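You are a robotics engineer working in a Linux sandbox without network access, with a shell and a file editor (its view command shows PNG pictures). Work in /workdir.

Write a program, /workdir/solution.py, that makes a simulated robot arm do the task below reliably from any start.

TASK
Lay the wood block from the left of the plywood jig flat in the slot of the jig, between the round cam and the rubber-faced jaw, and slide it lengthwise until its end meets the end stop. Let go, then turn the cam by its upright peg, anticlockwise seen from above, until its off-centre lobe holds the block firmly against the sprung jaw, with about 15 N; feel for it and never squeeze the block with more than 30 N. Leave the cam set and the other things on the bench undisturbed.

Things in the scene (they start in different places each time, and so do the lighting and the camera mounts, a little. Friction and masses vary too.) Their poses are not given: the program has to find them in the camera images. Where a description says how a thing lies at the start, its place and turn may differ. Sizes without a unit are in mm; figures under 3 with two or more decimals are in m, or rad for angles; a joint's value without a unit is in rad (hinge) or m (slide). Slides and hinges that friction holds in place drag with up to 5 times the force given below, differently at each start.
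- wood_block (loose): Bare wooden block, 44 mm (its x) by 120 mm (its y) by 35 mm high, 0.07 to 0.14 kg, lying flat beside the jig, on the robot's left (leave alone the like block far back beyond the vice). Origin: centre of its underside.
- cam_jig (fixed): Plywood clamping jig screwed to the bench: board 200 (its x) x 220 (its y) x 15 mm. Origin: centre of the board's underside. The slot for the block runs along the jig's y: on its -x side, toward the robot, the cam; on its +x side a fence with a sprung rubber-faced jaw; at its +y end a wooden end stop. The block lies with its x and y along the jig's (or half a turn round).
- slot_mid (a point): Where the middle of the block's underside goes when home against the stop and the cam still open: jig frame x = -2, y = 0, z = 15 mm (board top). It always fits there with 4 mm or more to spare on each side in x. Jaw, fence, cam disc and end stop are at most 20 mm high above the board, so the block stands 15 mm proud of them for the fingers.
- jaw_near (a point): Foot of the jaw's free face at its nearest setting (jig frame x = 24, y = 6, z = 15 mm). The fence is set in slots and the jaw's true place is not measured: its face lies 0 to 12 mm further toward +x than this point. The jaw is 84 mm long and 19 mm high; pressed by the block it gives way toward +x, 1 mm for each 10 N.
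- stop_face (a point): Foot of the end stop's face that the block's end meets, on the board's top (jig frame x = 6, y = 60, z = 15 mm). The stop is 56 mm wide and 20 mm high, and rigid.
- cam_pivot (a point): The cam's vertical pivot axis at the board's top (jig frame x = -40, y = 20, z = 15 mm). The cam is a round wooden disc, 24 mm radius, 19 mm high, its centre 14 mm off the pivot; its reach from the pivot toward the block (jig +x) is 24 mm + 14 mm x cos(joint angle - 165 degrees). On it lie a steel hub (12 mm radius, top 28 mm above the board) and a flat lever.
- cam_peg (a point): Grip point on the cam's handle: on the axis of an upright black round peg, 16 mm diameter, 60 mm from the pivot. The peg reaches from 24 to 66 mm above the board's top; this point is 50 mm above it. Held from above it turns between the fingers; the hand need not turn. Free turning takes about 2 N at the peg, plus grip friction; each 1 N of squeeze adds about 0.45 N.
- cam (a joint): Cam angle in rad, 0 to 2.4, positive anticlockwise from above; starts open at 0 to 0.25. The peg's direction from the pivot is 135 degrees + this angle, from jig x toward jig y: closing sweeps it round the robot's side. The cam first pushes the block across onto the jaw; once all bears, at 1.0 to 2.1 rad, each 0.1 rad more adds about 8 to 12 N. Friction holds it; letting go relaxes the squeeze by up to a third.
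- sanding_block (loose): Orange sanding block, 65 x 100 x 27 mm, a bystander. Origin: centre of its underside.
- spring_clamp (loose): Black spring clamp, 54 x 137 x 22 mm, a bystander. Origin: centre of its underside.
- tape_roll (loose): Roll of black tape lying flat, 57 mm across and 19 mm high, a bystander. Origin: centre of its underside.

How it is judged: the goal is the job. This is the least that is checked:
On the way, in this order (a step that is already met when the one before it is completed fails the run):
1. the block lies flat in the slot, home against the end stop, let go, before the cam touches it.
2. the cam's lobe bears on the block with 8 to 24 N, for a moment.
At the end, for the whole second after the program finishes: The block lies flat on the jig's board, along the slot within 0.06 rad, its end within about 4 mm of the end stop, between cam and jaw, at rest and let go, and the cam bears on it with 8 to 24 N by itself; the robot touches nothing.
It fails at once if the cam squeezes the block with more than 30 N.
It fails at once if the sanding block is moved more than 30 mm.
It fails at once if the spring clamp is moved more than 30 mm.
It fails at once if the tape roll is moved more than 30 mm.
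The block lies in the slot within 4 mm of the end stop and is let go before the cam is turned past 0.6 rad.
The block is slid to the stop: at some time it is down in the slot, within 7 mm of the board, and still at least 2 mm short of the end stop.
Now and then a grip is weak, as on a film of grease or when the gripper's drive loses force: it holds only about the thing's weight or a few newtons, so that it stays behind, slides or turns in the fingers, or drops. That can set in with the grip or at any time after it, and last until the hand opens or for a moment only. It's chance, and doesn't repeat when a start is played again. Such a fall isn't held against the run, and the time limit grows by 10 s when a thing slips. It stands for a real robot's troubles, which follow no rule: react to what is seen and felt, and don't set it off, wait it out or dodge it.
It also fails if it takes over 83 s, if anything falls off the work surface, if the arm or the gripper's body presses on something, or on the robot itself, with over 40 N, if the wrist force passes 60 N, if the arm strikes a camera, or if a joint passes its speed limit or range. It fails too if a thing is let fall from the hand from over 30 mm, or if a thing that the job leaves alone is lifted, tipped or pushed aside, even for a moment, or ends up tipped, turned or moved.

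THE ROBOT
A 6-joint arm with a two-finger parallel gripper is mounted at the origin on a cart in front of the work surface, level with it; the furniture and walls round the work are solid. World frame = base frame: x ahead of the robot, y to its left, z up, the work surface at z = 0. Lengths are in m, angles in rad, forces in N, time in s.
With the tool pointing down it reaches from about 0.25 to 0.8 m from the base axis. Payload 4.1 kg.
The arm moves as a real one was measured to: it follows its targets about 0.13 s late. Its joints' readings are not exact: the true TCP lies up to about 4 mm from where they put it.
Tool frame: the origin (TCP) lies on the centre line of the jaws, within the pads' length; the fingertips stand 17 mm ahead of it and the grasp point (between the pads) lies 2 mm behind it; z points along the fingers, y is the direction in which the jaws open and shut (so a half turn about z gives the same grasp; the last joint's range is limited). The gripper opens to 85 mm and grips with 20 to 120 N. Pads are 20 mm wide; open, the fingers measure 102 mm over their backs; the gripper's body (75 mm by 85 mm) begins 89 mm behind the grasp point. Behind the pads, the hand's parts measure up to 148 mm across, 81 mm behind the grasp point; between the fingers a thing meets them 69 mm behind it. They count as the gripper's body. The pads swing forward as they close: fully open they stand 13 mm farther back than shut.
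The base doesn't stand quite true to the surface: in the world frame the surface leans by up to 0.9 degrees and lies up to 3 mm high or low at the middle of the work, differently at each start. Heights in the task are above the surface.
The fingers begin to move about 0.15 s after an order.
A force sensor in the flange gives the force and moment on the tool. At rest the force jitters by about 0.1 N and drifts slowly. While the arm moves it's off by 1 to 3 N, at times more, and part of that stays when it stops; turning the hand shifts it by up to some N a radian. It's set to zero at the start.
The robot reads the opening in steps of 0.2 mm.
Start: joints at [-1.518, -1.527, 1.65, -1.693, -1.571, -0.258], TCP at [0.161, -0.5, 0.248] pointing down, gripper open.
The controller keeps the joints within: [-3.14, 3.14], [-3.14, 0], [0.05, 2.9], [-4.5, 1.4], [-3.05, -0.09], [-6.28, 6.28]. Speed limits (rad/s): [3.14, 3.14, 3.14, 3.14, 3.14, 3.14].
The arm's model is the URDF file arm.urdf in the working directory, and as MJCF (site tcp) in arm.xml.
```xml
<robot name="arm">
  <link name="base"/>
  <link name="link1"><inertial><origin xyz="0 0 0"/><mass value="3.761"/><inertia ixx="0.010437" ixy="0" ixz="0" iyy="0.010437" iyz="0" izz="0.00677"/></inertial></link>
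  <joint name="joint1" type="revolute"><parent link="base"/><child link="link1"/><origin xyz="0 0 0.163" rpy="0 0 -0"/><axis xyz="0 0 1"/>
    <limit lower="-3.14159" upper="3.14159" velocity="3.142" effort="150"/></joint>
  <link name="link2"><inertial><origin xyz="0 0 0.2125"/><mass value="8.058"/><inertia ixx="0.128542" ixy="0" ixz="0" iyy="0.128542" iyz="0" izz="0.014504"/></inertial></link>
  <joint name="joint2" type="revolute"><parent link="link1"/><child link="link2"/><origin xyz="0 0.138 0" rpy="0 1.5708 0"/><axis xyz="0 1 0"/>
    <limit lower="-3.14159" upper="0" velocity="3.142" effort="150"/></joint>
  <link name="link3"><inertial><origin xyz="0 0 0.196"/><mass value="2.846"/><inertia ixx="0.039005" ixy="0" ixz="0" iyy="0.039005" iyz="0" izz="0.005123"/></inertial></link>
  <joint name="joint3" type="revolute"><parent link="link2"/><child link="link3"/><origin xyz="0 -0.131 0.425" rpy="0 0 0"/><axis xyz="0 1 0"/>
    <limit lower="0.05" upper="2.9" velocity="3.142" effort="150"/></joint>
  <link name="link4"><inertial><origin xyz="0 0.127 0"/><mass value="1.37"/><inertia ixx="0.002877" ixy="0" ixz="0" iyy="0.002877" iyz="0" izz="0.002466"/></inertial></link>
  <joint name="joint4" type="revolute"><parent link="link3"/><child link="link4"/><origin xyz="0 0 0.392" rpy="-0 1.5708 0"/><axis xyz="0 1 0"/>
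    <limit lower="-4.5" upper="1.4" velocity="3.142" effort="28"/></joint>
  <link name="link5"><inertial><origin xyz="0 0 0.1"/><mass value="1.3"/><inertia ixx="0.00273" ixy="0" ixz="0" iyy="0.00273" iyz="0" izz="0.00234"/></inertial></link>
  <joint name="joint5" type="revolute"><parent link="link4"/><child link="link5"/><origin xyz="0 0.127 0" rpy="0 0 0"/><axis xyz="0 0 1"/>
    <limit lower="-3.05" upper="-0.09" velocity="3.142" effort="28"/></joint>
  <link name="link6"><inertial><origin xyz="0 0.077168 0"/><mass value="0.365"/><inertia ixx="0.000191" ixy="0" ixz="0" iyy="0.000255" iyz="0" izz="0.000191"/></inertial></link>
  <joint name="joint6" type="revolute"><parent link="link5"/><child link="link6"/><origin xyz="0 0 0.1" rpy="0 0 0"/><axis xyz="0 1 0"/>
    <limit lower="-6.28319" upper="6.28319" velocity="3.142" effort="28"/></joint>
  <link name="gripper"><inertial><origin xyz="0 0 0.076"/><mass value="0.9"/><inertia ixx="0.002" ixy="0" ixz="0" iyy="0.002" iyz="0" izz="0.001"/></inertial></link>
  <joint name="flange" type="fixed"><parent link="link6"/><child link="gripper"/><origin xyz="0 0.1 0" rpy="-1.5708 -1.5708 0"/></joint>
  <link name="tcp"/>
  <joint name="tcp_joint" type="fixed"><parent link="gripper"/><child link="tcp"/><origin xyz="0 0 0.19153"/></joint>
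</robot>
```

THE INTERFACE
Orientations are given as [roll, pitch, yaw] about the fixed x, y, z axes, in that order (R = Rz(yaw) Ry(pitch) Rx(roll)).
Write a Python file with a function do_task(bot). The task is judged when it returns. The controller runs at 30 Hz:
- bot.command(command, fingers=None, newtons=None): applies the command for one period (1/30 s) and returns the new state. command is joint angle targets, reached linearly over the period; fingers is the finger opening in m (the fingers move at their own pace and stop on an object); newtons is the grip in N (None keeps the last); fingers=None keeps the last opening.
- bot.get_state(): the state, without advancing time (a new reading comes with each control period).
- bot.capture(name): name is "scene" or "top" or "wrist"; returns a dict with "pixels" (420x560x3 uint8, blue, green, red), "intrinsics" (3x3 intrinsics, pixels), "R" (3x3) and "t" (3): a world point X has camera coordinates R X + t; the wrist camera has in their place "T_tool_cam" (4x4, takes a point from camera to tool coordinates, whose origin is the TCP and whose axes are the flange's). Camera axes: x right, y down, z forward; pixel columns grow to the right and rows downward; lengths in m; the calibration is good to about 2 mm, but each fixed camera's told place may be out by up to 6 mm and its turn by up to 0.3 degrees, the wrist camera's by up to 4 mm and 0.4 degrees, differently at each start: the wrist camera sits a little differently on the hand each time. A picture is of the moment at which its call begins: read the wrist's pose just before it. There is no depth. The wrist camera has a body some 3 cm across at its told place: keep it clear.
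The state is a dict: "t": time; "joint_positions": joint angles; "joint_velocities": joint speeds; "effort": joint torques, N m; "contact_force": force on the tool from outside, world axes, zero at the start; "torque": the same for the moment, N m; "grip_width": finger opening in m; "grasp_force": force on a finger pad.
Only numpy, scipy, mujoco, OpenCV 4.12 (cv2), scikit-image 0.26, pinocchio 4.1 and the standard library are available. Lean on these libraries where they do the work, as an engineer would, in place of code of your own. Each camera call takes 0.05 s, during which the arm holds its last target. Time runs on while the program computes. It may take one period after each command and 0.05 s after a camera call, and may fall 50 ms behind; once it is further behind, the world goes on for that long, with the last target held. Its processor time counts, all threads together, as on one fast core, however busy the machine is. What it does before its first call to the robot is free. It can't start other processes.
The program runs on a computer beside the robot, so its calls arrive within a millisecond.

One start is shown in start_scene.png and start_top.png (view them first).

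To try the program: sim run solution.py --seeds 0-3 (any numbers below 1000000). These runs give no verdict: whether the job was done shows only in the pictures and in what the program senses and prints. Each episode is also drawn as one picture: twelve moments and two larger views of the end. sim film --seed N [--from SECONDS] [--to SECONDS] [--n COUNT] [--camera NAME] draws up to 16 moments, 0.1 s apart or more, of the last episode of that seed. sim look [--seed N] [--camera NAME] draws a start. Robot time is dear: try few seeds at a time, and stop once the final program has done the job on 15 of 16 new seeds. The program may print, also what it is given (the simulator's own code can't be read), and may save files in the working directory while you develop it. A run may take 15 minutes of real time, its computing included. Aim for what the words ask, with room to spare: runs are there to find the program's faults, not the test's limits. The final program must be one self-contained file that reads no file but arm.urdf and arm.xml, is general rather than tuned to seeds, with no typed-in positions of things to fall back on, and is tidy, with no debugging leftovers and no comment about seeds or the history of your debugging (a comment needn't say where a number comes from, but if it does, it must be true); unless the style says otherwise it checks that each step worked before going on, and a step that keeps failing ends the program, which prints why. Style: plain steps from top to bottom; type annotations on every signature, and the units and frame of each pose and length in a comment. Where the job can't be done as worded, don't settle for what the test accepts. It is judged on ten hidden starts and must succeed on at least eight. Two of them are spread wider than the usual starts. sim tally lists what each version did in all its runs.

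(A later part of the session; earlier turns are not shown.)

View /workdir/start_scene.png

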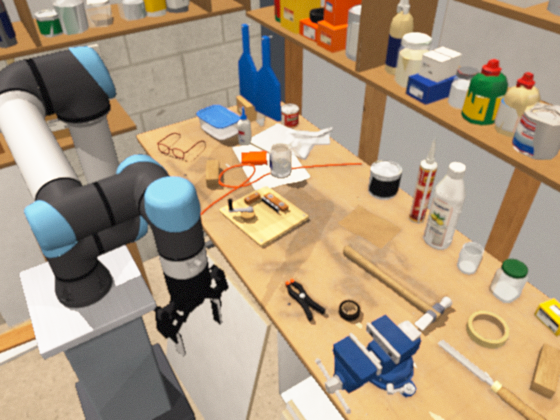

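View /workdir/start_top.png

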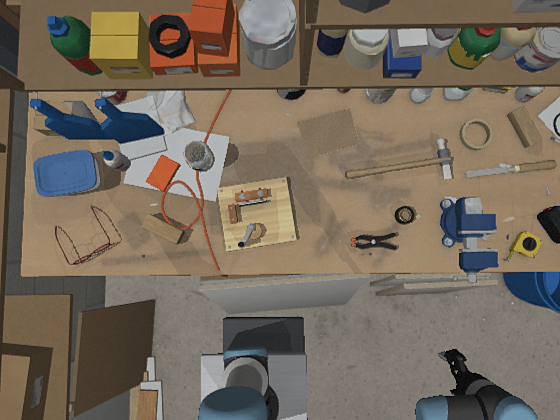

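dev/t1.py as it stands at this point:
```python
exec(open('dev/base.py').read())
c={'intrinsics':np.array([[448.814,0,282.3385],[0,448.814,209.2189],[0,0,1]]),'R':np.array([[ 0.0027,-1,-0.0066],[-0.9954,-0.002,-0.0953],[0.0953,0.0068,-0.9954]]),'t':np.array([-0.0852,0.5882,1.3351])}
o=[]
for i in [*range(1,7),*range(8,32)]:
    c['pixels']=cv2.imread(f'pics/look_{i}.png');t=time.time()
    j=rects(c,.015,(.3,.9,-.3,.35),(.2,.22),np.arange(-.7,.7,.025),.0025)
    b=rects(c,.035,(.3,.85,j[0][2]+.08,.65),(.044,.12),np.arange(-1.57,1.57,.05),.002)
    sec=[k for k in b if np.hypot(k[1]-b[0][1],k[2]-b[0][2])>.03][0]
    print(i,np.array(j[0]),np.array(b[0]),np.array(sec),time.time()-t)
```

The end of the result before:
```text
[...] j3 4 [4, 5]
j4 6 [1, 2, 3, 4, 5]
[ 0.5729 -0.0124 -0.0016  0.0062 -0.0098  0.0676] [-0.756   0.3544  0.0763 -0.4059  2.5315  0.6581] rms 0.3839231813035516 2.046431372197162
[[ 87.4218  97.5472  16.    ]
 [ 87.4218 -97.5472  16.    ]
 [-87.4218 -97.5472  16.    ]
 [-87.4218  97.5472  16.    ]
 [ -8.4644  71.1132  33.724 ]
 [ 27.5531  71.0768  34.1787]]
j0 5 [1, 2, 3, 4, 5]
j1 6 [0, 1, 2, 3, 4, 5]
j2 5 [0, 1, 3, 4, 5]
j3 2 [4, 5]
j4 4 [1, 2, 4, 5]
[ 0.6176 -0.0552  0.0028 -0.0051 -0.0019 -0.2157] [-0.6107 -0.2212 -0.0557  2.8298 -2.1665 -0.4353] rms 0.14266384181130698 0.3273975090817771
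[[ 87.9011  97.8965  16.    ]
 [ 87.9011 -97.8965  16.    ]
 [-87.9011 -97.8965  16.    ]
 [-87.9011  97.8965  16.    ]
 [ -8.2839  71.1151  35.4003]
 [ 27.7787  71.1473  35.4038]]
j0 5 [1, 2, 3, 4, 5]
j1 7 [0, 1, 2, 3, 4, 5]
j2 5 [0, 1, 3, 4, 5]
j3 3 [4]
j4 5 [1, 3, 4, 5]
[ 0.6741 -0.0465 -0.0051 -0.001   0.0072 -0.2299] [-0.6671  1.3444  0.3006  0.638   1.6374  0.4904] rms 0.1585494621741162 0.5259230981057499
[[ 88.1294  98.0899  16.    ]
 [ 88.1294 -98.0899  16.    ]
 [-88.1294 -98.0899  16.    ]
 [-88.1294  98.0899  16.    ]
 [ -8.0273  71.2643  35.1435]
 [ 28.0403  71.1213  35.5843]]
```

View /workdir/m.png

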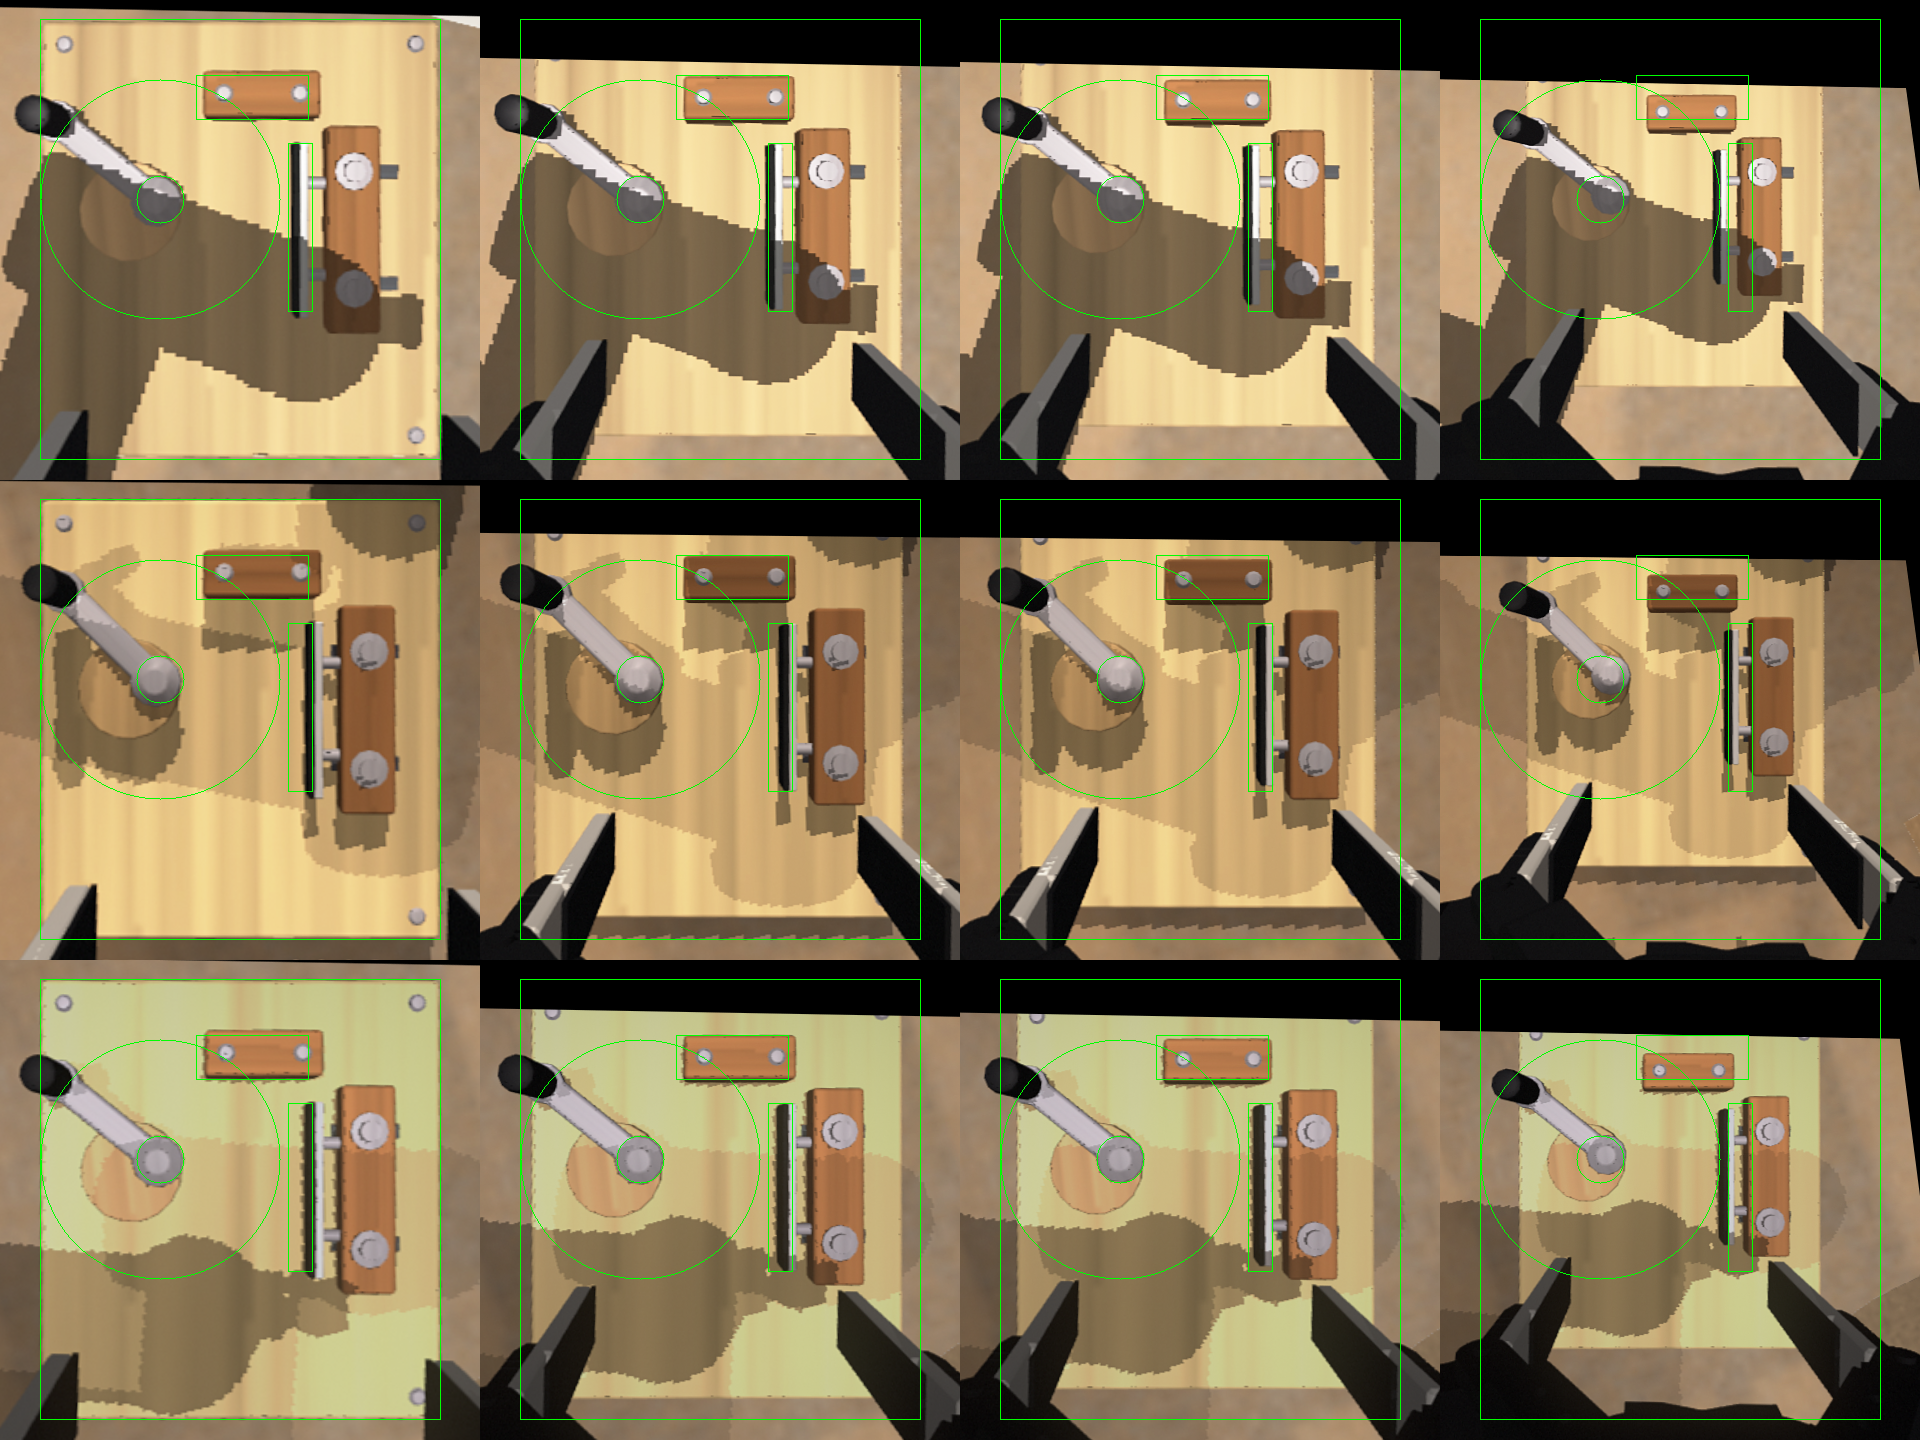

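```bash
cd /workdir; cat > solution.py <<'E'
"""Lay the wood block in the jig, slide it to the end stop and clamp it with the cam.

Units are m, rad, N and s. A pose is a 4x4 matrix taking points from the thing's frame to the
frame named beside it. "World" is the robot's base frame and "jig" the frame of the jig's board.
"""
from dataclasses import dataclass, replace
from typing import Any, Callable, Optional

import cv2
import mujoco
import numpy as np
from scipy.ndimage import gaussian_filter1d, map_coordinates
from scipy.optimize import least_squares
from scipy.spatial.transform import Rotation

Array = np.ndarray
Box = tuple[float, float, float, float]  # x from, x to, y from, y to (m)

cv2.setNumThreads(1)

PERIOD = 1 / 30  # s, one control step
QUARTER = np.pi / 2  # rad

# The jig: m and rad, jig frame.
BOARD_SIZE = (0.200, 0.220)
BOARD_TOP = 0.015
STOP_Y = 0.060
JAW_NEAREST_X = 0.024
JAW_TOP = BOARD_TOP + 0.019
JAW_STIFFNESS = 10e3  # N/m
PIVOT = np.array([-0.040, 0.020])
CAM_RADIUS, CAM_OFFSET, CAM_PEAK = 0.024, 0.014, np.radians(165)
PEG_ARM, PEG_BEARING, PEG_GRIP_Z = 0.060, np.radians(135), BOARD_TOP + 0.050
LEVER_TOP = BOARD_TOP + 0.024
PEG_FORCE_PER_SQUEEZE = 0.45  # N at the peg for each N on the block
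# Measured in wrist pictures: the screw heads of the board and the stop, and the jaw's rubber.
SCREWS = np.array([[0.088, 0.098, 0.016], [0.088, -0.098, 0.016], [-0.088, -0.098, 0.016],
                   [-0.088, 0.098, 0.016], [-0.008, 0.071, 0.0355], [0.028, 0.071, 0.0355]])
RUBBER_THICKNESS = 0.004

# The block and how it is held: m.
BLOCK_WIDTH, BLOCK_LENGTH, BLOCK_HEIGHT = 0.044, 0.120, 0.035
GRIP_SHIFT = -0.006  # along the block from its middle: keeps the finger clear of the cam's hub
GRIP_DEPTH = 0.0115  # fingertips below the block's top
FINGERTIP = 0.017  # fingertips ahead of the TCP, tool frame, fingers nearly shut
PAD_SETBACK = 0.002  # how much farther back they stand at the block's width
FULL_OPENING = 0.085

# Heights of the TCP: m, jig frame.
SURVEY_Z, LOOK_Z, CARRY_Z = 0.200, 0.125, 0.135

SQUEEZE_WANTED, SQUEEZE_LOW, SQUEEZE_HIGH = 15.0, 11.5, 19.0  # N, with the cam let go


class StepFailed(Exception):
    """A step could not be done; the message says why."""


# ---------------------------------------------------------------- geometry

def pose(xyz: Any, rotvec: Any = (0.0, 0.0, 0.0)) -> Array:
    """Pose from a position (m) and a rotation vector (rad)."""
    result = np.eye(4)
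    result[:3, :3] = Rotation.from_rotvec(rotvec).as_matrix()
    result[:3, 3] = xyz
    return result


def hand_down(x: float, y: float, z: float, yaw: float) -> Array:
    """Tool pose pointing down: TCP at x, y, z (m), camera side toward yaw (rad)."""
    return pose((x, y, z), (0, 0, yaw)) @ pose((0, 0, 0), (np.pi, 0, 0))


def apply(transform: Array, points: Array) -> Array:
    """Points (m, last axis xyz) taken through a pose."""
    return points @ transform[:3, :3].T + transform[:3, 3]


def yaw_of(transform: Array) -> float:
    """Heading of a pose's x axis (rad)."""
    return float(np.arctan2(transform[1, 0], transform[0, 0]))


def cam_reach_x(angle: float) -> float:
    """Jig x (m) of the cam's edge nearest the block, at a cam angle (rad)."""
    return PIVOT[0] + CAM_RADIUS + CAM_OFFSET * np.cos(angle - CAM_PEAK)


def cam_angle_for(squeeze: float, jaw_x: float) -> float:
    """Cam angle (rad) at which rigid parts would give a squeeze (N); jaw's face at jig x (m)."""
    reach = jaw_x + squeeze / JAW_STIFFNESS - BLOCK_WIDTH - PIVOT[0]
    return CAM_PEAK - np.arccos(np.clip((reach - CAM_RADIUS) / CAM_OFFSET, -1, 1))


def hand_at_peg(angle: float, z: float = PEG_GRIP_Z, arm: float = PEG_ARM) -> Array:
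    """Tool pose (jig frame) over the peg at a cam angle (rad), pads facing along the peg's path."""
    bearing = PEG_BEARING + angle
    x, y = PIVOT + arm * np.array([np.cos(bearing), np.sin(bearing)])
    return hand_down(x, y, z, bearing - np.pi)


# ---------------------------------------------------------------- pictures

@dataclass
class View:
    """A picture with its camera; `camera` is the camera's pose in the arm's working frame."""
    colour: Array  # per pixel: warmth, yellowness (log ratios, blind to shadow), log brightness
    intrinsics: Array
    camera: Array

    def project(self, points: Array) -> Array:
        """Pixels (column, row) of points (m, working frame)."""
        rays = apply(np.linalg.inv(self.camera), points) @ self.intrinsics.T
        return rays[..., :2] / rays[..., 2:]

    def sample(self, points: Array) -> Array:
        """The colour channels at points (m, working frame)."""
        where = np.moveaxis(self.project(points)[..., ::-1], -1, 0)
        return np.stack([map_coordinates(self.colour[..., i], where, order=1, mode="nearest")
                         for i in range(3)], axis=-1)

    def plan(self, z: float, box: Box, step: float) -> Array:
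        """The picture laid onto the plane at height z (m): columns run along x, rows along y."""
        grid = np.array([[step, 0, box[0]], [0, step, box[2]], [0, 0, z], [0, 0, 1]])
        homography = self.intrinsics @ np.linalg.inv(self.camera)[:3] @ grid
        size = (int((box[1] - box[0]) / step), int((box[3] - box[2]) / step))
        return cv2.warpPerspective(self.colour, homography, size, borderMode=cv2.BORDER_REPLICATE,
                                   flags=cv2.INTER_LINEAR | cv2.WARP_INVERSE_MAP)


def colour_channels(pixels: Array) -> Array:
    """Warmth, yellowness and log brightness of a blue-green-red picture."""
    logs = np.log(cv2.GaussianBlur(pixels.astype(np.float32), (0, 0), 0.6) + 4)
    return cv2.transform(logs, np.float32([[-1, 0, 1], [-0.8, 2, -1.2], [1 / 3, 1 / 3, 1 / 3]]))


EDGE_WEIGHTS = np.float32([1.0, 2.0, 0.35])  # how much each colour channel counts in an edge


def find_rectangles(view: View, z: float, box: Box, size: tuple[float, float], yaws: Array,
                    step: float) -> list[tuple[float, Array]]:
    """Score and pose (working frame) of distinct level rectangles at height z (m), best first."""
    plan = cv2.GaussianBlur(view.plan(z, box, step) * EDGE_WEIGHTS, (0, 0), 0.7)
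    dx, dy = cv2.Sobel(plan, -1, 1, 0, scale=1 / 8), cv2.Sobel(plan, -1, 0, 1, scale=1 / 8)
    xx, yy, xy = (dx * dx).sum(2), (dy * dy).sum(2), (dx * dy).sum(2)
    energy = xx + yy + 0.012 ** 2
    cos_twice, sin_twice = (xx - yy) / energy, 2 * xy / energy
    rows, columns = energy.shape
    side = int(np.hypot(rows, columns))
    half_x, half_y = (round(length / step / 2) for length in size)
    found = []
    for yaw in yaws:
        turn = cv2.getRotationMatrix2D((columns / 2, rows / 2), np.degrees(yaw), 1)
        turn[:, 2] += ((side - columns) / 2, (side - rows) / 2)
        facing = cv2.addWeighted(cos_twice, np.cos(2 * yaw), sin_twice, np.sin(2 * yaw), 0)
        facing = cv2.warpAffine(facing, turn, (side, side))
        flanks = cv2.blur(np.maximum(facing, 0) ** 2, (1, 2 * half_y - 1)) + 0.05
        ends = cv2.blur(np.minimum(facing, 0) ** 2, (2 * half_x - 1, 1)) + 0.05
        support = (np.roll(flanks, half_x, 1) * np.roll(flanks, -half_x, 1)
                   * np.roll(ends, half_y, 0) * np.roll(ends, -half_y, 0))
        _, best, _, where = cv2.minMaxLoc(support)
        x, y = cv2.invertAffineTransform(turn) @ (*where, 1) * step + (box[0], box[2])
        found.append((best ** 0.25, pose((x, y, z), (0, 0, yaw))))
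    return distinct(found)


def distinct(found: list[tuple[float, Array]]) -> list[tuple[float, Array]]:
    """Scored poses, best first, without those within 25 mm of a better one."""
    kept: list[tuple[float, Array]] = []
    for score, where in sorted(found, key=lambda item: -item[0]):
        if all(np.linalg.norm(where[:2, 3] - other[:2, 3]) > 0.025 for _, other in kept):
            kept.append((score, where))
    return kept


def grey_spots(view: View) -> Array:
    """Pixel centres of the small round grey spots on wood: the screw heads."""
    warmth = np.ascontiguousarray(view.colour[..., 0])
    around = cv2.morphologyEx(warmth, cv2.MORPH_CLOSE, np.ones((17, 17), np.uint8))
    core = cv2.erode(warmth, np.ones((7, 7), np.uint8))
    mask = (warmth < (around + core) / 2) & (around - warmth > 0.12)
    _, _, stats, centres = cv2.connectedComponentsWithStats(mask.astype(np.uint8))
    width, height, area = stats[:, 2], stats[:, 3], stats[:, 4]
    is_round = (np.abs(np.log(width / height)) < 0.3) & (area > 0.62 * width * height)
    return centres[is_round & (area > 25) & (area < 300)]


def match_screws(view: View, jig: Array) -> tuple[Array, Array]:
    """Screws (m, jig frame) and their pixels, given the jig's rough pose (working frame)."""
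    spots, expected = grey_spots(view), view.project(apply(jig, SCREWS))
    best = (SCREWS[:0], spots[:0])
    for shift in (spots[:, None] - expected).reshape(-1, 2):
        if np.linalg.norm(shift) < 45:
            distance = np.linalg.norm(spots - (expected + shift)[:, None], axis=2)
            seen = distance.min(1) < 9
            if seen.sum() > len(best[0]):
                best = (SCREWS[seen], spots[distance.argmin(1)[seen]])
    return best


def fit_jig(views: list[View], rough: Array) -> tuple[Array, Array]:
    """The jig's pose (world) and the wrist camera's true pose in its told frame, fitted together."""
    matches = [match_screws(view, rough) for view in views]
    if min(len(screws) for screws, _ in matches) < 3:
        raise StepFailed("the jig's screws were not seen in every wrist picture")

    def misfit(p: Array) -> Array:
        jig, mount = rough @ pose(p[:3], p[3:6]), pose(p[6:9], p[9:])
        pixels = [replace(view, camera=view.camera @ mount).project(apply(jig, screws)) - spots
                  for view, (screws, spots) in zip(views, matches)]
        return np.r_[np.concatenate(pixels).ravel(), p[6:9] / 0.015, p[9:] / 0.025]

    fit = least_squares(misfit, np.zeros(12), x_scale=0.001, loss="soft_l1", f_scale=0.4, max_nfev=40)
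    if np.percentile(np.abs(fit.fun[:-6]), 80) > 1.0:
        raise StepFailed("the wrist pictures of the jig do not agree")
    return rough @ pose(fit.x[:3], fit.x[3:6]), pose(fit.x[6:9], fit.x[9:])


def peak(places: Array, values: Array) -> float:
    """Where evenly spaced values are highest, between samples by a parabola."""
    i = int(np.clip(np.argmax(values), 1, len(values) - 2))
    before, at, after = values[i - 1:i + 2]
    shift = np.clip(0.5 * (after - before) / max(2 * at - before - after, 1e-9), -1, 1)
    return float(places[i] + shift * (places[1] - places[0]))


def see_cam_angle(view: View) -> float:
    """The cam's angle (rad), from the bearing of its grey lever; the view is in the jig frame."""
    angles = np.arange(-0.5, 2.9, 0.01)
    along, across = np.meshgrid(np.linspace(0.026, 0.046, 11), np.linspace(-0.008, 0.008, 17))
    flat = complex(*PIVOT) + np.exp(1j * (PEG_BEARING + angles))[:, None, None] * (along + 1j * across)
    warmth = view.sample(np.stack([flat.real, flat.imag, np.full(flat.shape, LEVER_TOP)], -1))[..., 0]
    wood = np.clip(warmth - np.percentile(warmth, 2), 0.08, 0.2).mean((1, 2))
    return peak(angles, -gaussian_filter1d(wood, 4))


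def see_jaw_x(view: View) -> float:
    """Jig x (m) of the jaw's face, from where its black rubber meets its steel back."""
    xs = JAW_NEAREST_X + np.arange(0.001, 0.022, 0.0001)
    x, y = np.meshgrid(xs, np.linspace(-0.028, 0.040, 120))
    colour = view.sample(np.stack([x, y, np.full(x.shape, JAW_TOP)], -1))
    profile = np.exp(colour[..., 2]).mean(0)
    rubber = np.argmin(gaussian_filter1d(profile, 8))
    rise = gaussian_filter1d(profile, 4, order=1)
    behind = slice(rubber, rubber + 40)
    return peak(xs[behind], rise[behind]) - RUBBER_THICKNESS


def fit_block(view: View, rough: Array) -> tuple[Array, float]:
    """Pose (jig frame) of the block's top face seen from right above, and the share of its outline found."""
    # Stretches of the outline, block frame: middle and outward normal.
    middles = np.array([(s * BLOCK_WIDTH / 2, y, 0) for s in (-1, 1) for y in np.linspace(-0.048, 0.048, 7)]
                       + [(x, s * BLOCK_LENGTH / 2, 0) for s in (-1, 1) for x in np.linspace(-0.012, 0.012, 3)])
    normals = np.array([(s, 0, 0) for s in (-1, 1) for _ in range(7)]
                       + [(0, s, 0) for s in (-1, 1) for _ in range(3)])
    tangents = np.cross((0, 0, 1), normals)
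    along = np.linspace(-0.006, 0.006, 15)
    top, share = rough, 0.0
    for reach in (0.005, 0.002):
        offsets = np.arange(-reach, reach, 0.00025)
        points = (middles[:, None, None] + offsets[:, None, None] * normals[:, None, None]
                  + along[:, None] * tangents[:, None, None])
        profiles = view.sample(apply(top, points)).mean(2) * EDGE_WEIGHTS
        strength = np.linalg.norm(gaussian_filter1d(profiles, 2, axis=1, order=1, mode="nearest"), axis=2)
        edges = middles + normals * np.array([peak(offsets, row) for row in strength])[:, None]
        pixels = view.project(apply(top, edges))
        across = view.project(apply(top, edges + 0.001 * tangents)) - pixels
        across = across[:, ::-1] * (1, -1) / np.linalg.norm(across, axis=1, keepdims=True)

        def misfit(p: Array) -> Array:
            outline = view.project(apply(top @ pose(p[:3], (0, 0, p[3])), middles))
            return ((outline - pixels) * across).sum(1)

        fit = least_squares(misfit, np.zeros(4), x_scale=0.001, loss="soft_l1", f_scale=0.5, max_nfev=30)
        top = top @ pose(fit.x[:3], (0, 0, fit.x[3]))
        share = float(np.mean((np.abs(fit.fun) < 1.5) & (strength.max(1) > 0.008)))
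    return top, share


# ---------------------------------------------------------------- the arm

class Arm:
    """Moves the tool and reads the sensors, all in a working frame: first world, then jig."""

    def __init__(self, bot: Any) -> None:
        self.model = mujoco.MjModel.from_xml_path("arm.xml")
        self.data = mujoco.MjData(self.model)
        self.bot = bot
        self.frame = np.eye(4)  # the working frame's pose, world
        self.mount = np.eye(4)  # the wrist camera's true pose in its told frame
        self.state = bot.get_state()
        self.joints = np.array(self.state["joint_positions"])  # rad, last targets
        self.target = self.forward(self.joints)  # last tool target, working frame
        self.zero = np.zeros(6)  # the force sensor's reading with nothing touched (N, N m), world

    def forward(self, joints: Array) -> Array:
        """Tool pose (world) at joint angles (rad)."""
        self.data.qpos[:] = joints
        mujoco.mj_kinematics(self.model, self.data)
        tool = np.eye(4)
        tool[:3, :3], tool[:3, 3] = self.data.site_xmat[0].reshape(3, 3), self.data.site_xpos[0]
        return tool

    def inverse(self, tool: Array) -> Array:
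        """Joint angles (rad) near the last targets that give a tool pose (world)."""
        joints, jacobian = self.joints.copy(), np.zeros((6, 6))
        for _ in range(20):
            now = self.forward(joints)
            error = np.r_[tool[:3, 3] - now[:3, 3], cv2.Rodrigues(tool[:3, :3] @ now[:3, :3].T)[0].ravel()]
            if np.abs(error).max() < 1e-5:
                break
            mujoco.mj_comPos(self.model, self.data)
            mujoco.mj_jacSite(self.model, self.data, jacobian[:3], jacobian[3:], 0)
            joints += np.linalg.solve(jacobian, error)
        low, high = self.model.jnt_range.T
        if np.abs(joints - self.joints).max() > 3.0 * PERIOD or (joints < low).any() or (joints > high).any():
            raise StepFailed("the path leaves the arm's reach")
        return joints

    def work_in(self, frame: Array) -> None:
        """Take a pose (world) as the working frame."""
        self.target = np.linalg.inv(frame) @ self.frame @ self.target
        self.frame = frame

    def tool(self) -> Array:
        """Measured tool pose, working frame."""
        return np.linalg.inv(self.frame) @ self.forward(self.state["joint_positions"])

    def reading(self) -> Array:
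        """Raw force (N) and moment (N m) on the tool, world."""
        return np.r_[self.state["contact_force"], self.state["torque"]]

    def force(self) -> Array:
        """Force on the tool (N) since the last tare, working frame."""
        return (self.reading() - self.zero)[:3] @ self.frame[:3, :3]

    def step(self, target: Array) -> None:
        """Send a tool target (working frame) for one control period."""
        self.joints, self.target = self.inverse(self.frame @ target), target
        self.state = self.bot.command(self.joints)

    def wait(self, seconds: float) -> None:
        """Hold the target."""
        for _ in range(round(seconds / PERIOD)):
            self.step(self.target)

    def tare(self) -> None:
        """Let the arm settle, then take the force sensor's reading as zero."""
        self.wait(0.15)
        readings = []
        for _ in range(5):
            self.step(self.target)
            readings.append(self.reading())
        self.zero = np.mean(readings, axis=0)

    def order_fingers(self, opening: float, newtons: Optional[float] = None) -> None:
        """Start the fingers toward an opening (m)."""
        self.state = self.bot.command(self.joints, fingers=opening, newtons=newtons)

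    def set_fingers(self, opening: float, newtons: Optional[float] = None) -> float:
        """Move the fingers and return the opening (m) at which they come to rest."""
        self.order_fingers(opening, newtons)
        self.wait(0.2)
        widths = []
        while len(widths) < 5 or (np.ptp(widths[-4:]) > 0.0003 and len(widths) < 60):
            self.step(self.target)
            widths.append(self.state["grip_width"])
        return widths[-1]

    def move(self, goal: Array, speed: float = 0.3, until: Optional[Callable[[], bool]] = None) -> bool:
        """Go straight to a tool pose (working frame) at a mean speed (m/s); True if `until` cut it short."""
        start = self.target
        shift = goal[:3, 3] - start[:3, 3]
        turn = Rotation.from_matrix(goal[:3, :3] @ start[:3, :3].T).as_rotvec()
        distance, angle = np.linalg.norm(shift), np.linalg.norm(turn)
        seconds = max(distance / speed, 2.0 * np.sqrt(distance), angle / 1.3, 0.6 * np.sqrt(angle), 0.2)
        for t in np.linspace(0, 1, int(seconds / PERIOD) + 2)[1:]:
            done = (1 - np.cos(np.pi * t)) / 2
            target = pose(start[:3, 3] + done * shift, done * turn)
            target[:3, :3] = target[:3, :3] @ start[:3, :3]
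            self.step(target)
            if until is not None and until():
                return True
        return False

    def feel(self, direction: Array, distance: float, speed: float, newtons: float) -> Optional[Array]:
        """Creep along a direction (working frame) until resisted; the TCP there (m), or None."""
        for _ in range(int(distance / speed / PERIOD)):
            self.step(pose(direction * speed * PERIOD) @ self.target)
            if -self.force() @ direction > newtons:
                touched = self.tool()[:3, 3]
                self.step(pose(direction * ((touched - self.target[:3, 3]) @ direction)) @ self.target)
                return touched
        return None

    def look(self) -> View:
        """A wrist picture, taken at rest."""
        self.wait(0.3)
        tool = self.tool()
        shot = self.bot.capture("wrist")
        return View(colour_channels(shot["pixels"]), shot["intrinsics"], tool @ shot["T_tool_cam"] @ self.mount)

    def look_from_top(self) -> View:
        """A picture from the fixed camera over the bench."""
        shot = self.bot.capture("top")
        to_camera = np.eye(4)
        to_camera[:3, :3], to_camera[:3, 3] = shot["R"], shot["t"]
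        return View(colour_channels(shot["pixels"]), shot["intrinsics"], np.linalg.inv(to_camera @ self.frame))


DOWN, TOWARD_STOP = np.array([0.0, 0.0, -1.0]), np.array([0.0, 1.0, 0.0])  # jig frame


def at_height(tool: Array, z: float) -> Array:
    """The same tool pose with its TCP at height z (m)."""
    return pose((0, 0, z - tool[2, 3])) @ tool


def camera_over(x: float, y: float, z: float, yaw: float) -> Array:
    """Tool pose pointing down, TCP at height z (m), that sees x, y (m) from nearly straight above."""
    return hand_down(x, y, z, yaw) @ pose((-0.037, 0.012, 0))


# ---------------------------------------------------------------- the steps

def survey_jig(arm: Arm, overview: View) -> View:
    """Find the jig, calibrate the wrist camera on it and work in its frame; returns a view of it."""
    reach = (0.30, 0.90, -0.35, 0.35)  # m, world: the bench ahead of the robot
    boards = find_rectangles(overview, BOARD_TOP, reach, BOARD_SIZE, np.arange(-0.8, 0.8, 0.025), 0.0025)
    arm.move(pose((0.05, 0.08, 0.05)) @ arm.target)
    problem = StepFailed("the jig was not seen from above")
    for _, board in boards[:3]:
        rough = board @ pose((0, 0, -BOARD_TOP))
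        views = []
        for yaw in (-QUARTER, 0.0, QUARTER):
            arm.move(rough @ hand_down(0, 0, SURVEY_Z, yaw) @ pose((-0.035, 0, 0)), speed=0.35)
            views.append(arm.look())
        try:
            jig, arm.mount = fit_jig(views, rough)
        except StepFailed as failure:
            problem = failure
            arm.move(rough @ hand_down(0, 0, SURVEY_Z, 0))
            continue
        arm.work_in(jig)
        return replace(views[-1], camera=np.linalg.inv(jig) @ views[-1].camera @ arm.mount)
    raise problem


def find_block(arm: Arm, guesses: list[tuple[float, Array]]) -> Array:
    """Look closely at the guesses in turn; pose (jig frame) of the block's top, +y toward the camera."""
    for _, top in guesses[:4]:
        for _ in range(3):
            if abs(yaw_of(top)) > 1.1 * QUARTER:
                top = top @ pose((0, 0, 0), (0, 0, np.pi))
            x, y, z = top[:3, 3]
            arm.move(camera_over(x, y, LOOK_Z + max(z - BLOCK_HEIGHT, 0), yaw_of(top) + QUARTER))
            view = arm.look()
            nearby = (x - 0.1, x + 0.1, y - 0.1, y + 0.1)
            yaws = yaw_of(top) + np.arange(-0.3, 0.31, 0.03)
            score, rough = find_rectangles(view, z, nearby, (BLOCK_WIDTH, BLOCK_LENGTH), yaws, 0.002)[0]
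            top, share = fit_block(view, rough)
            print("DBG block", round(score, 2), share, top[:3, 3], yaw_of(top), np.hypot(top[0, 3] - x, top[1, 3] - y))
            if score < 0.45:
                break
            if share >= 0.7 and np.hypot(top[0, 3] - x, top[1, 3] - y) < 0.02:
                return top
    raise StepFailed("the wood block was not found")


def holds_block(arm: Arm) -> bool:
    """Whether the fingers stand at the block's width."""
    return abs(arm.state["grip_width"] - BLOCK_WIDTH) < 0.004


def grip_block(arm: Arm, top: Array) -> bool:
    """Feel the height of the block's top (pose in the jig frame), then grip it just below that."""
    x, y, z = apply(top, np.array([0, GRIP_SHIFT, 0]))
    over = hand_down(x, y, z + FINGERTIP + 0.008, yaw_of(top) + QUARTER)
    arm.order_fingers(0.024, 40)
    arm.move(at_height(over, over[2, 3] + 0.02))
    arm.tare()
    arm.move(over, until=lambda: arm.force()[2] > 6)
    touched = arm.feel(DOWN, 0.025, 0.010, 3.0)
    if touched is None:
        return False
    print("DBG touch", touched[2] - FINGERTIP - z)
    arm.move(at_height(over, touched[2] + 0.002))
    arm.set_fingers(BLOCK_WIDTH + 0.014)
    if arm.move(at_height(over, touched[2] - GRIP_DEPTH - PAD_SETBACK), until=lambda: arm.force()[2] > 10):
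        return False
    print("DBG width", arm.set_fingers(0.0, 60))
    return holds_block(arm)


def lay_block(arm: Arm, slot_x: float) -> bool:
    """Carry the held block to the slot (jig x, m), set it down and slide it to the stop."""
    seat_z = BOARD_TOP + BLOCK_HEIGHT - GRIP_DEPTH - PAD_SETBACK + FINGERTIP  # TCP, block on the board
    run_in = 0.009  # m short of the stop when set down
    seat = hand_down(slot_x, STOP_Y - BLOCK_LENGTH / 2 + GRIP_SHIFT - run_in, seat_z, QUARTER)

    def lost() -> bool:
        return not holds_block(arm)

    if arm.move(at_height(arm.target, CARRY_Z), until=lost) or arm.move(at_height(seat, CARRY_Z), until=lost):
        return False
    arm.tare()
    if arm.move(at_height(seat, seat_z + 0.007), 0.08, until=lambda: lost() or arm.force()[2] > 12):
        return False
    arm.tare()
    touched = arm.feel(DOWN, 0.016, 0.008, 4.0)
    if touched is None or lost():
        return False
    print("DBG seat", touched[2] - seat_z)
    arm.move(at_height(seat, touched[2] + 0.0007))
    arm.tare()
    touched = arm.feel(TOWARD_STOP, run_in + 0.007, 0.007, 4.0)
    print("DBG stop", None if touched is None else touched[1] - seat[1, 3] - run_in)
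    arm.wait(0.2)
    return touched is not None


def let_go(arm: Arm, opening: float) -> None:
    """Open the fingers to an opening (m) and lift the hand straight up."""
    arm.set_fingers(opening)
    arm.move(at_height(arm.target, max(LOOK_Z, arm.target[2, 3])))
    arm.order_fingers(FULL_OPENING)


def inspect_slot(arm: Arm, jaw_x: float) -> View:
    """A picture of the slot from right above the jaw (jig x, m)."""
    arm.move(camera_over(jaw_x + 0.002, 0.008, LOOK_Z - 0.01, QUARTER + 0.05))
    return arm.look()


def turn_cam(arm: Arm, angle: float, jaw_x: float) -> None:
    arm.order_fingers(0.036, 20)
    arm.move(hand_at_peg(angle, LOOK_Z - 0.01))
    arm.tare()
    if arm.move(hand_at_peg(angle), 0.08, until=lambda: arm.force()[2] > 8):
        raise StepFailed("hit")
    arm.tare()
    print("DBG peg", arm.set_fingers(0.0, 20), arm.state["t"])
    knee = cam_angle_for(0, jaw_x)
    print("DBG knee", knee, cam_angle_for(20, jaw_x))
    radius = PEG_ARM
    rate = 0.0
    while angle < cam_angle_for(20, jaw_x):
        rate = min(rate + 0.05, float(np.clip(2.5 * (knee - 0.25 - angle), 0.12, 0.6)))
        angle += rate * PERIOD
        arm.step(hand_at_peg(angle, arm=radius))
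    arm.wait(0.6)
    let_go(arm, 0.030)


def clamp_block(arm: Arm) -> None:
    overview = arm.look_from_top()
    view = survey_jig(arm, overview)
    angle, jaw_x = see_cam_angle(view), see_jaw_x(view)
    print("DBG jig", arm.state["t"], angle, jaw_x)
    arm.bot.dbg = dict(frame=arm.frame, mount=arm.mount)
    overview = replace(overview, camera=np.linalg.inv(arm.frame) @ overview.camera)
    left_of_jig = (-0.35, 0.35, BOARD_SIZE[1] / 2, 0.70)
    guesses = find_rectangles(overview, BLOCK_HEIGHT, left_of_jig, (BLOCK_WIDTH, BLOCK_LENGTH),
                              np.arange(-QUARTER, QUARTER, 0.05), 0.002)
    top = find_block(arm, guesses)
    ok = grip_block(arm, top) and lay_block(arm, (cam_reach_x(angle) + jaw_x) / 2)
    let_go(arm, BLOCK_WIDTH + 0.006)
    view = inspect_slot(arm, jaw_x)
    jaw_x = see_jaw_x(view)
    print("DBG laid", ok, arm.state["t"], see_cam_angle(view), jaw_x)
    if not ok:
        return
    turn_cam(arm, see_cam_angle(view), jaw_x)
    view = inspect_slot(arm, jaw_x)
    print("DBG done", see_cam_angle(view), (see_jaw_x(view) - jaw_x) * JAW_STIFFNESS)


def do_task(bot: Any) -> None:
    try:
        clamp_block(Arm(bot))
    except StepFailed as failure:
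        print(f"Stopped: {failure}")
E
cat > dev/wrap.py <<'E'

_inner = do_task
class _Rec:
    def __init__(s, b): s.b=b; s.log=[]; s.shots=[]; s.dbg={}
    def get_state(s): return s.b.get_state()
    def command(s, q, fingers=None, newtons=None):
        st=s.b.command(q, fingers=fingers, newtons=newtons); s.log.append(dict(st, cmd=np.array(q))); return st
    def capture(s, n):
        st=s.b.get_state(); c=s.b.capture(n); s.shots.append(dict(c, name=n, q=st['joint_positions'], time=st['t'])); return c
_wi = Arm.work_in
def _work_in(self, f):
    _wi(self, f); self.bot.dbg = dict(frame=f, mount=self.mount)
Arm.work_in = _work_in
def do_task(bot):
    import pickle
    np.set_printoptions(precision=4, suppress=True)
    r=_Rec(bot)
    try: _inner(r)
    finally:
        n='data/b_%d.pk'%(int(r.shots[0]['pixels'].sum())%100000); print(n)
        pickle.dump(dict(log=r.log, shots=r.shots, **r.dbg), open(n,'wb'))
E
cat > dev/go.sh <<'E'
cat solution.py dev/wrap.py > dev/rec.py; sim run dev/rec.py --seeds $1
E
cat > dev/t4.py <<'E'
import sys;sys.path.insert(0,'.')
from solution import *
import pickle,glob,time
np.set_printoptions(precision=4,suppress=True,linewidth=150)
c={'intrinsics':np.array([[448.814,0,282.3385],[0,448.814,209.2189],[0,0,1]]),'R':np.array([[ 0.0027,-1,-0.0066],[-0.9954,-0.002,-0.0953],[0.0953,0.0068,-0.9954]]),'t':np.array([-0.0852,0.5882,1.3351])}
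T=np.eye(4);T[:3,:3]=c['R'];T[:3,3]=c['t']
for i in [*range(1,7),*range(8,32)]:
    v=View(colour_channels(cv2.imread(f'pics/look_{i}.png')),c['intrinsics'],np.linalg.inv(T));t=time.time()
    j=find_rectangles(v,.015,(.3,.9,-.35,.35),BOARD_SIZE,np.arange(-.8,.8,.025),.0025);J=j[0][1]@pose((0,0,-.015))
    b=find_rectangles(replace(v,camera=np.linalg.inv(J)@v.camera),.035,(-.35,.35,.11,.7),(.044,.12),np.arange(-1.57,1.57,.05),.002)
    print(i,'%.2f %.2f'%(j[0][0],j[1][0]),J[:2,3],'%.2f %.2f'%(b[0][0],b[1][0]),(J@b[0][1])[:2,3],round(time.time()-t,2))
for f in sorted(glob.glob('data/a_*')):
    o=pickle.load(open(f,'rb'));j=o['j']
    V=lambda n,F=np.eye(4),m=np.eye(4):View(colour_channels(o[n]['pixels']),o[n]['intrinsics'],np.linalg.inv(F)@o[n]['T']@o[n]['T_tool_cam']@m)
    t=time.time();J,m=fit_jig([V(n) for n in('j0','j1','j2')],pose((j[1],j[2],0),(0,0,j[3])));print(J[:3,3],J[:3,2],m[:3,3],time.time()-t)
    print([(round(see_cam_angle(V(n,J,m)),3),round(see_jaw_x(V(n,J,m))*1e3,2)) for n in('j0','j1','j2','j3','j4')])
    for n in('b0','b1'):
        v=V(n,J,m);s,r=find_rectangles(v,.035,(-.35,.35,.11,.7),(.044,.12),np.arange(-1.57,1.57,.03),.002)[0];t,sh=fit_block(v,r);print(s,sh,t[:3,3],yaw_of(t))
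E
python3 dev/t4.py
```

```text
1 0.84 0.36 [ 0.5647 -0.1565] 0.72 0.56 [0.5026 0.2489] 0.33
2 0.90 0.34 [ 0.6823 -0.0714] 0.78 0.42 [0.661  0.2844] 0.36
3 0.85 0.49 [ 0.5657 -0.0716] 0.70 0.46 [0.5879 0.3505] 0.28
4 0.81 0.47 [ 0.5904 -0.0057] 0.53 0.48 [0.6065 0.2344] 0.27
5 0.97 0.36 [ 0.6617 -0.0218] 0.78 0.76 [0.4688 0.3271] 0.28
6 0.87 0.46 [ 0.646  -0.0926] 0.67 0.46 [0.5564 0.3591] 0.27
8 0.68 0.58 [ 0.5629 -0.0691] 0.63 0.43 [0.5245 0.2589] 0.29
9 0.85 0.39 [ 0.6619 -0.0422] 0.66 0.52 [0.5711 0.3357] 0.28
10 0.92 0.43 [ 0.6064 -0.0064] 0.72 0.46 [0.5846 0.3659] 0.28
11 0.92 0.43 [ 0.6831 -0.0481] 0.77 0.46 [0.5238 0.3485] 0.29
12 0.76 0.31 [ 0.6652 -0.0191] 0.68 0.44 [0.4649 0.28  ] 0.3
13 0.92 0.29 [ 0.6207 -0.077 ] 0.61 0.49 [0.5497 0.2636] 0.3
14 0.91 0.31 [ 0.6695 -0.0775] 0.70 0.64 [0.4765 0.3486] 0.29
15 0.83 0.29 [0.6267 0.0118] 0.65 0.46 [0.6394 0.3682] 0.28
16 0.81 0.45 [ 0.5518 -0.0639] 0.69 0.44 [0.6018 0.3785] 0.28
17 0.90 0.34 [ 0.6375 -0.0236] 0.74 0.51 [0.5558 0.311 ] 0.42
18 0.88 0.45 [ 0.602  -0.1057] 0.66 0.46 [0.5643 0.24  ] 0.43
19 0.81 0.50 [ 0.5859 -0.0819] 0.77 0.43 [0.4967 0.303 ] 0.43
20 0.71 0.38 [0.6095 0.0081] 0.57 0.49 [0.5385 0.233 ] 0.45
21 0.90 0.45 [ 0.5608 -0.0726] 0.76 0.44 [0.5157 0.3451] 0.43
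22 0.89 0.37 [ 0.5826 -0.0029] 0.68 0.43 [0.4594 0.2839] 0.32
23 0.88 0.45 [ 0.5268 -0.0936] 0.62 0.45 [0.6226 0.3304] 0.28
24 0.93 0.65 [ 0.5923 -0.1309] 0.79 0.49 [0.4903 0.3255] 0.4
25 0.91 0.35 [ 0.6375 -0.025 ] 0.72 0.49 [0.6373 0.406 ] 0.28
26 0.98 0.32 [ 0.64  -0.085] 0.75 0.53 [0.592  0.2801] 0.33
27 0.60 0.41 [ 0.6189 -0.1124] 0.69 0.47 [0.5702 0.1785] 0.43
28 0.69 0.39 [ 0.6462 -0.0471] 0.74 0.51 [0.473  0.2717] 0.3
29 0.66 0.40 [ 0.6226 -0.0205] 0.71 0.46 [0.6111 0.3769] 0.4
30 0.91 0.30 [ 0.6197 -0.0541] 0.75 0.45 [0.4889 0.2703] 0.45
31 0.81 0.47 [ 0.6393 -0.1248] 0.54 0.49 [0.5227 0.1713] 0.45
[ 0.5729 -0.0124 -0.0035] [-0.0151 -0.0052  0.9999] [-0.0008  0.0012  0.0003] 0.07483220100402832
[(0.108, 24.07), (0.104, 24.36), (0.106, 24.12), (0.113, 23.85), (0.082, 23.85)]
0.7020051937955116 1.0 [0.0369 0.2423 0.0344] -0.432350280045894
0.6902711222631939 1.0 [0.0368 0.2423 0.0344] -0.43687784577629646
[ 0.6177 -0.0551  0.0025] [-0.0034  0.0076  1.    ] [-0.0006  0.0001  0.    ] 0.061860084533691406
[(0.017, 30.86), (0.013, 31.18), (0.016, 30.84), (0.025, 30.52), (-0.06, 30.65)]
0.7390665218310238 1.0 [-0.1051  0.4201  0.0346] 0.4650459039060246
0.7298278465422406 1.0 [-0.1052  0.4199  0.0345] 0.46405532052552045
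[ 0.6742 -0.0465 -0.0047] [0.0087 0.002  1.    ] [0.0001 0.0011 0.0003] 0.04698824882507324
[(0.113, 30.33), (0.111, 30.73), (0.11, 30.45), (0.111, 30.2), (0.129, 29.91)]
0.7866049412248809 1.0 [-0.2587  0.3015  0.0355] 0.40014423134289767
0.7758344975205419 1.0 [-0.259   0.3011  0.0353] 0.4014744273684402
```

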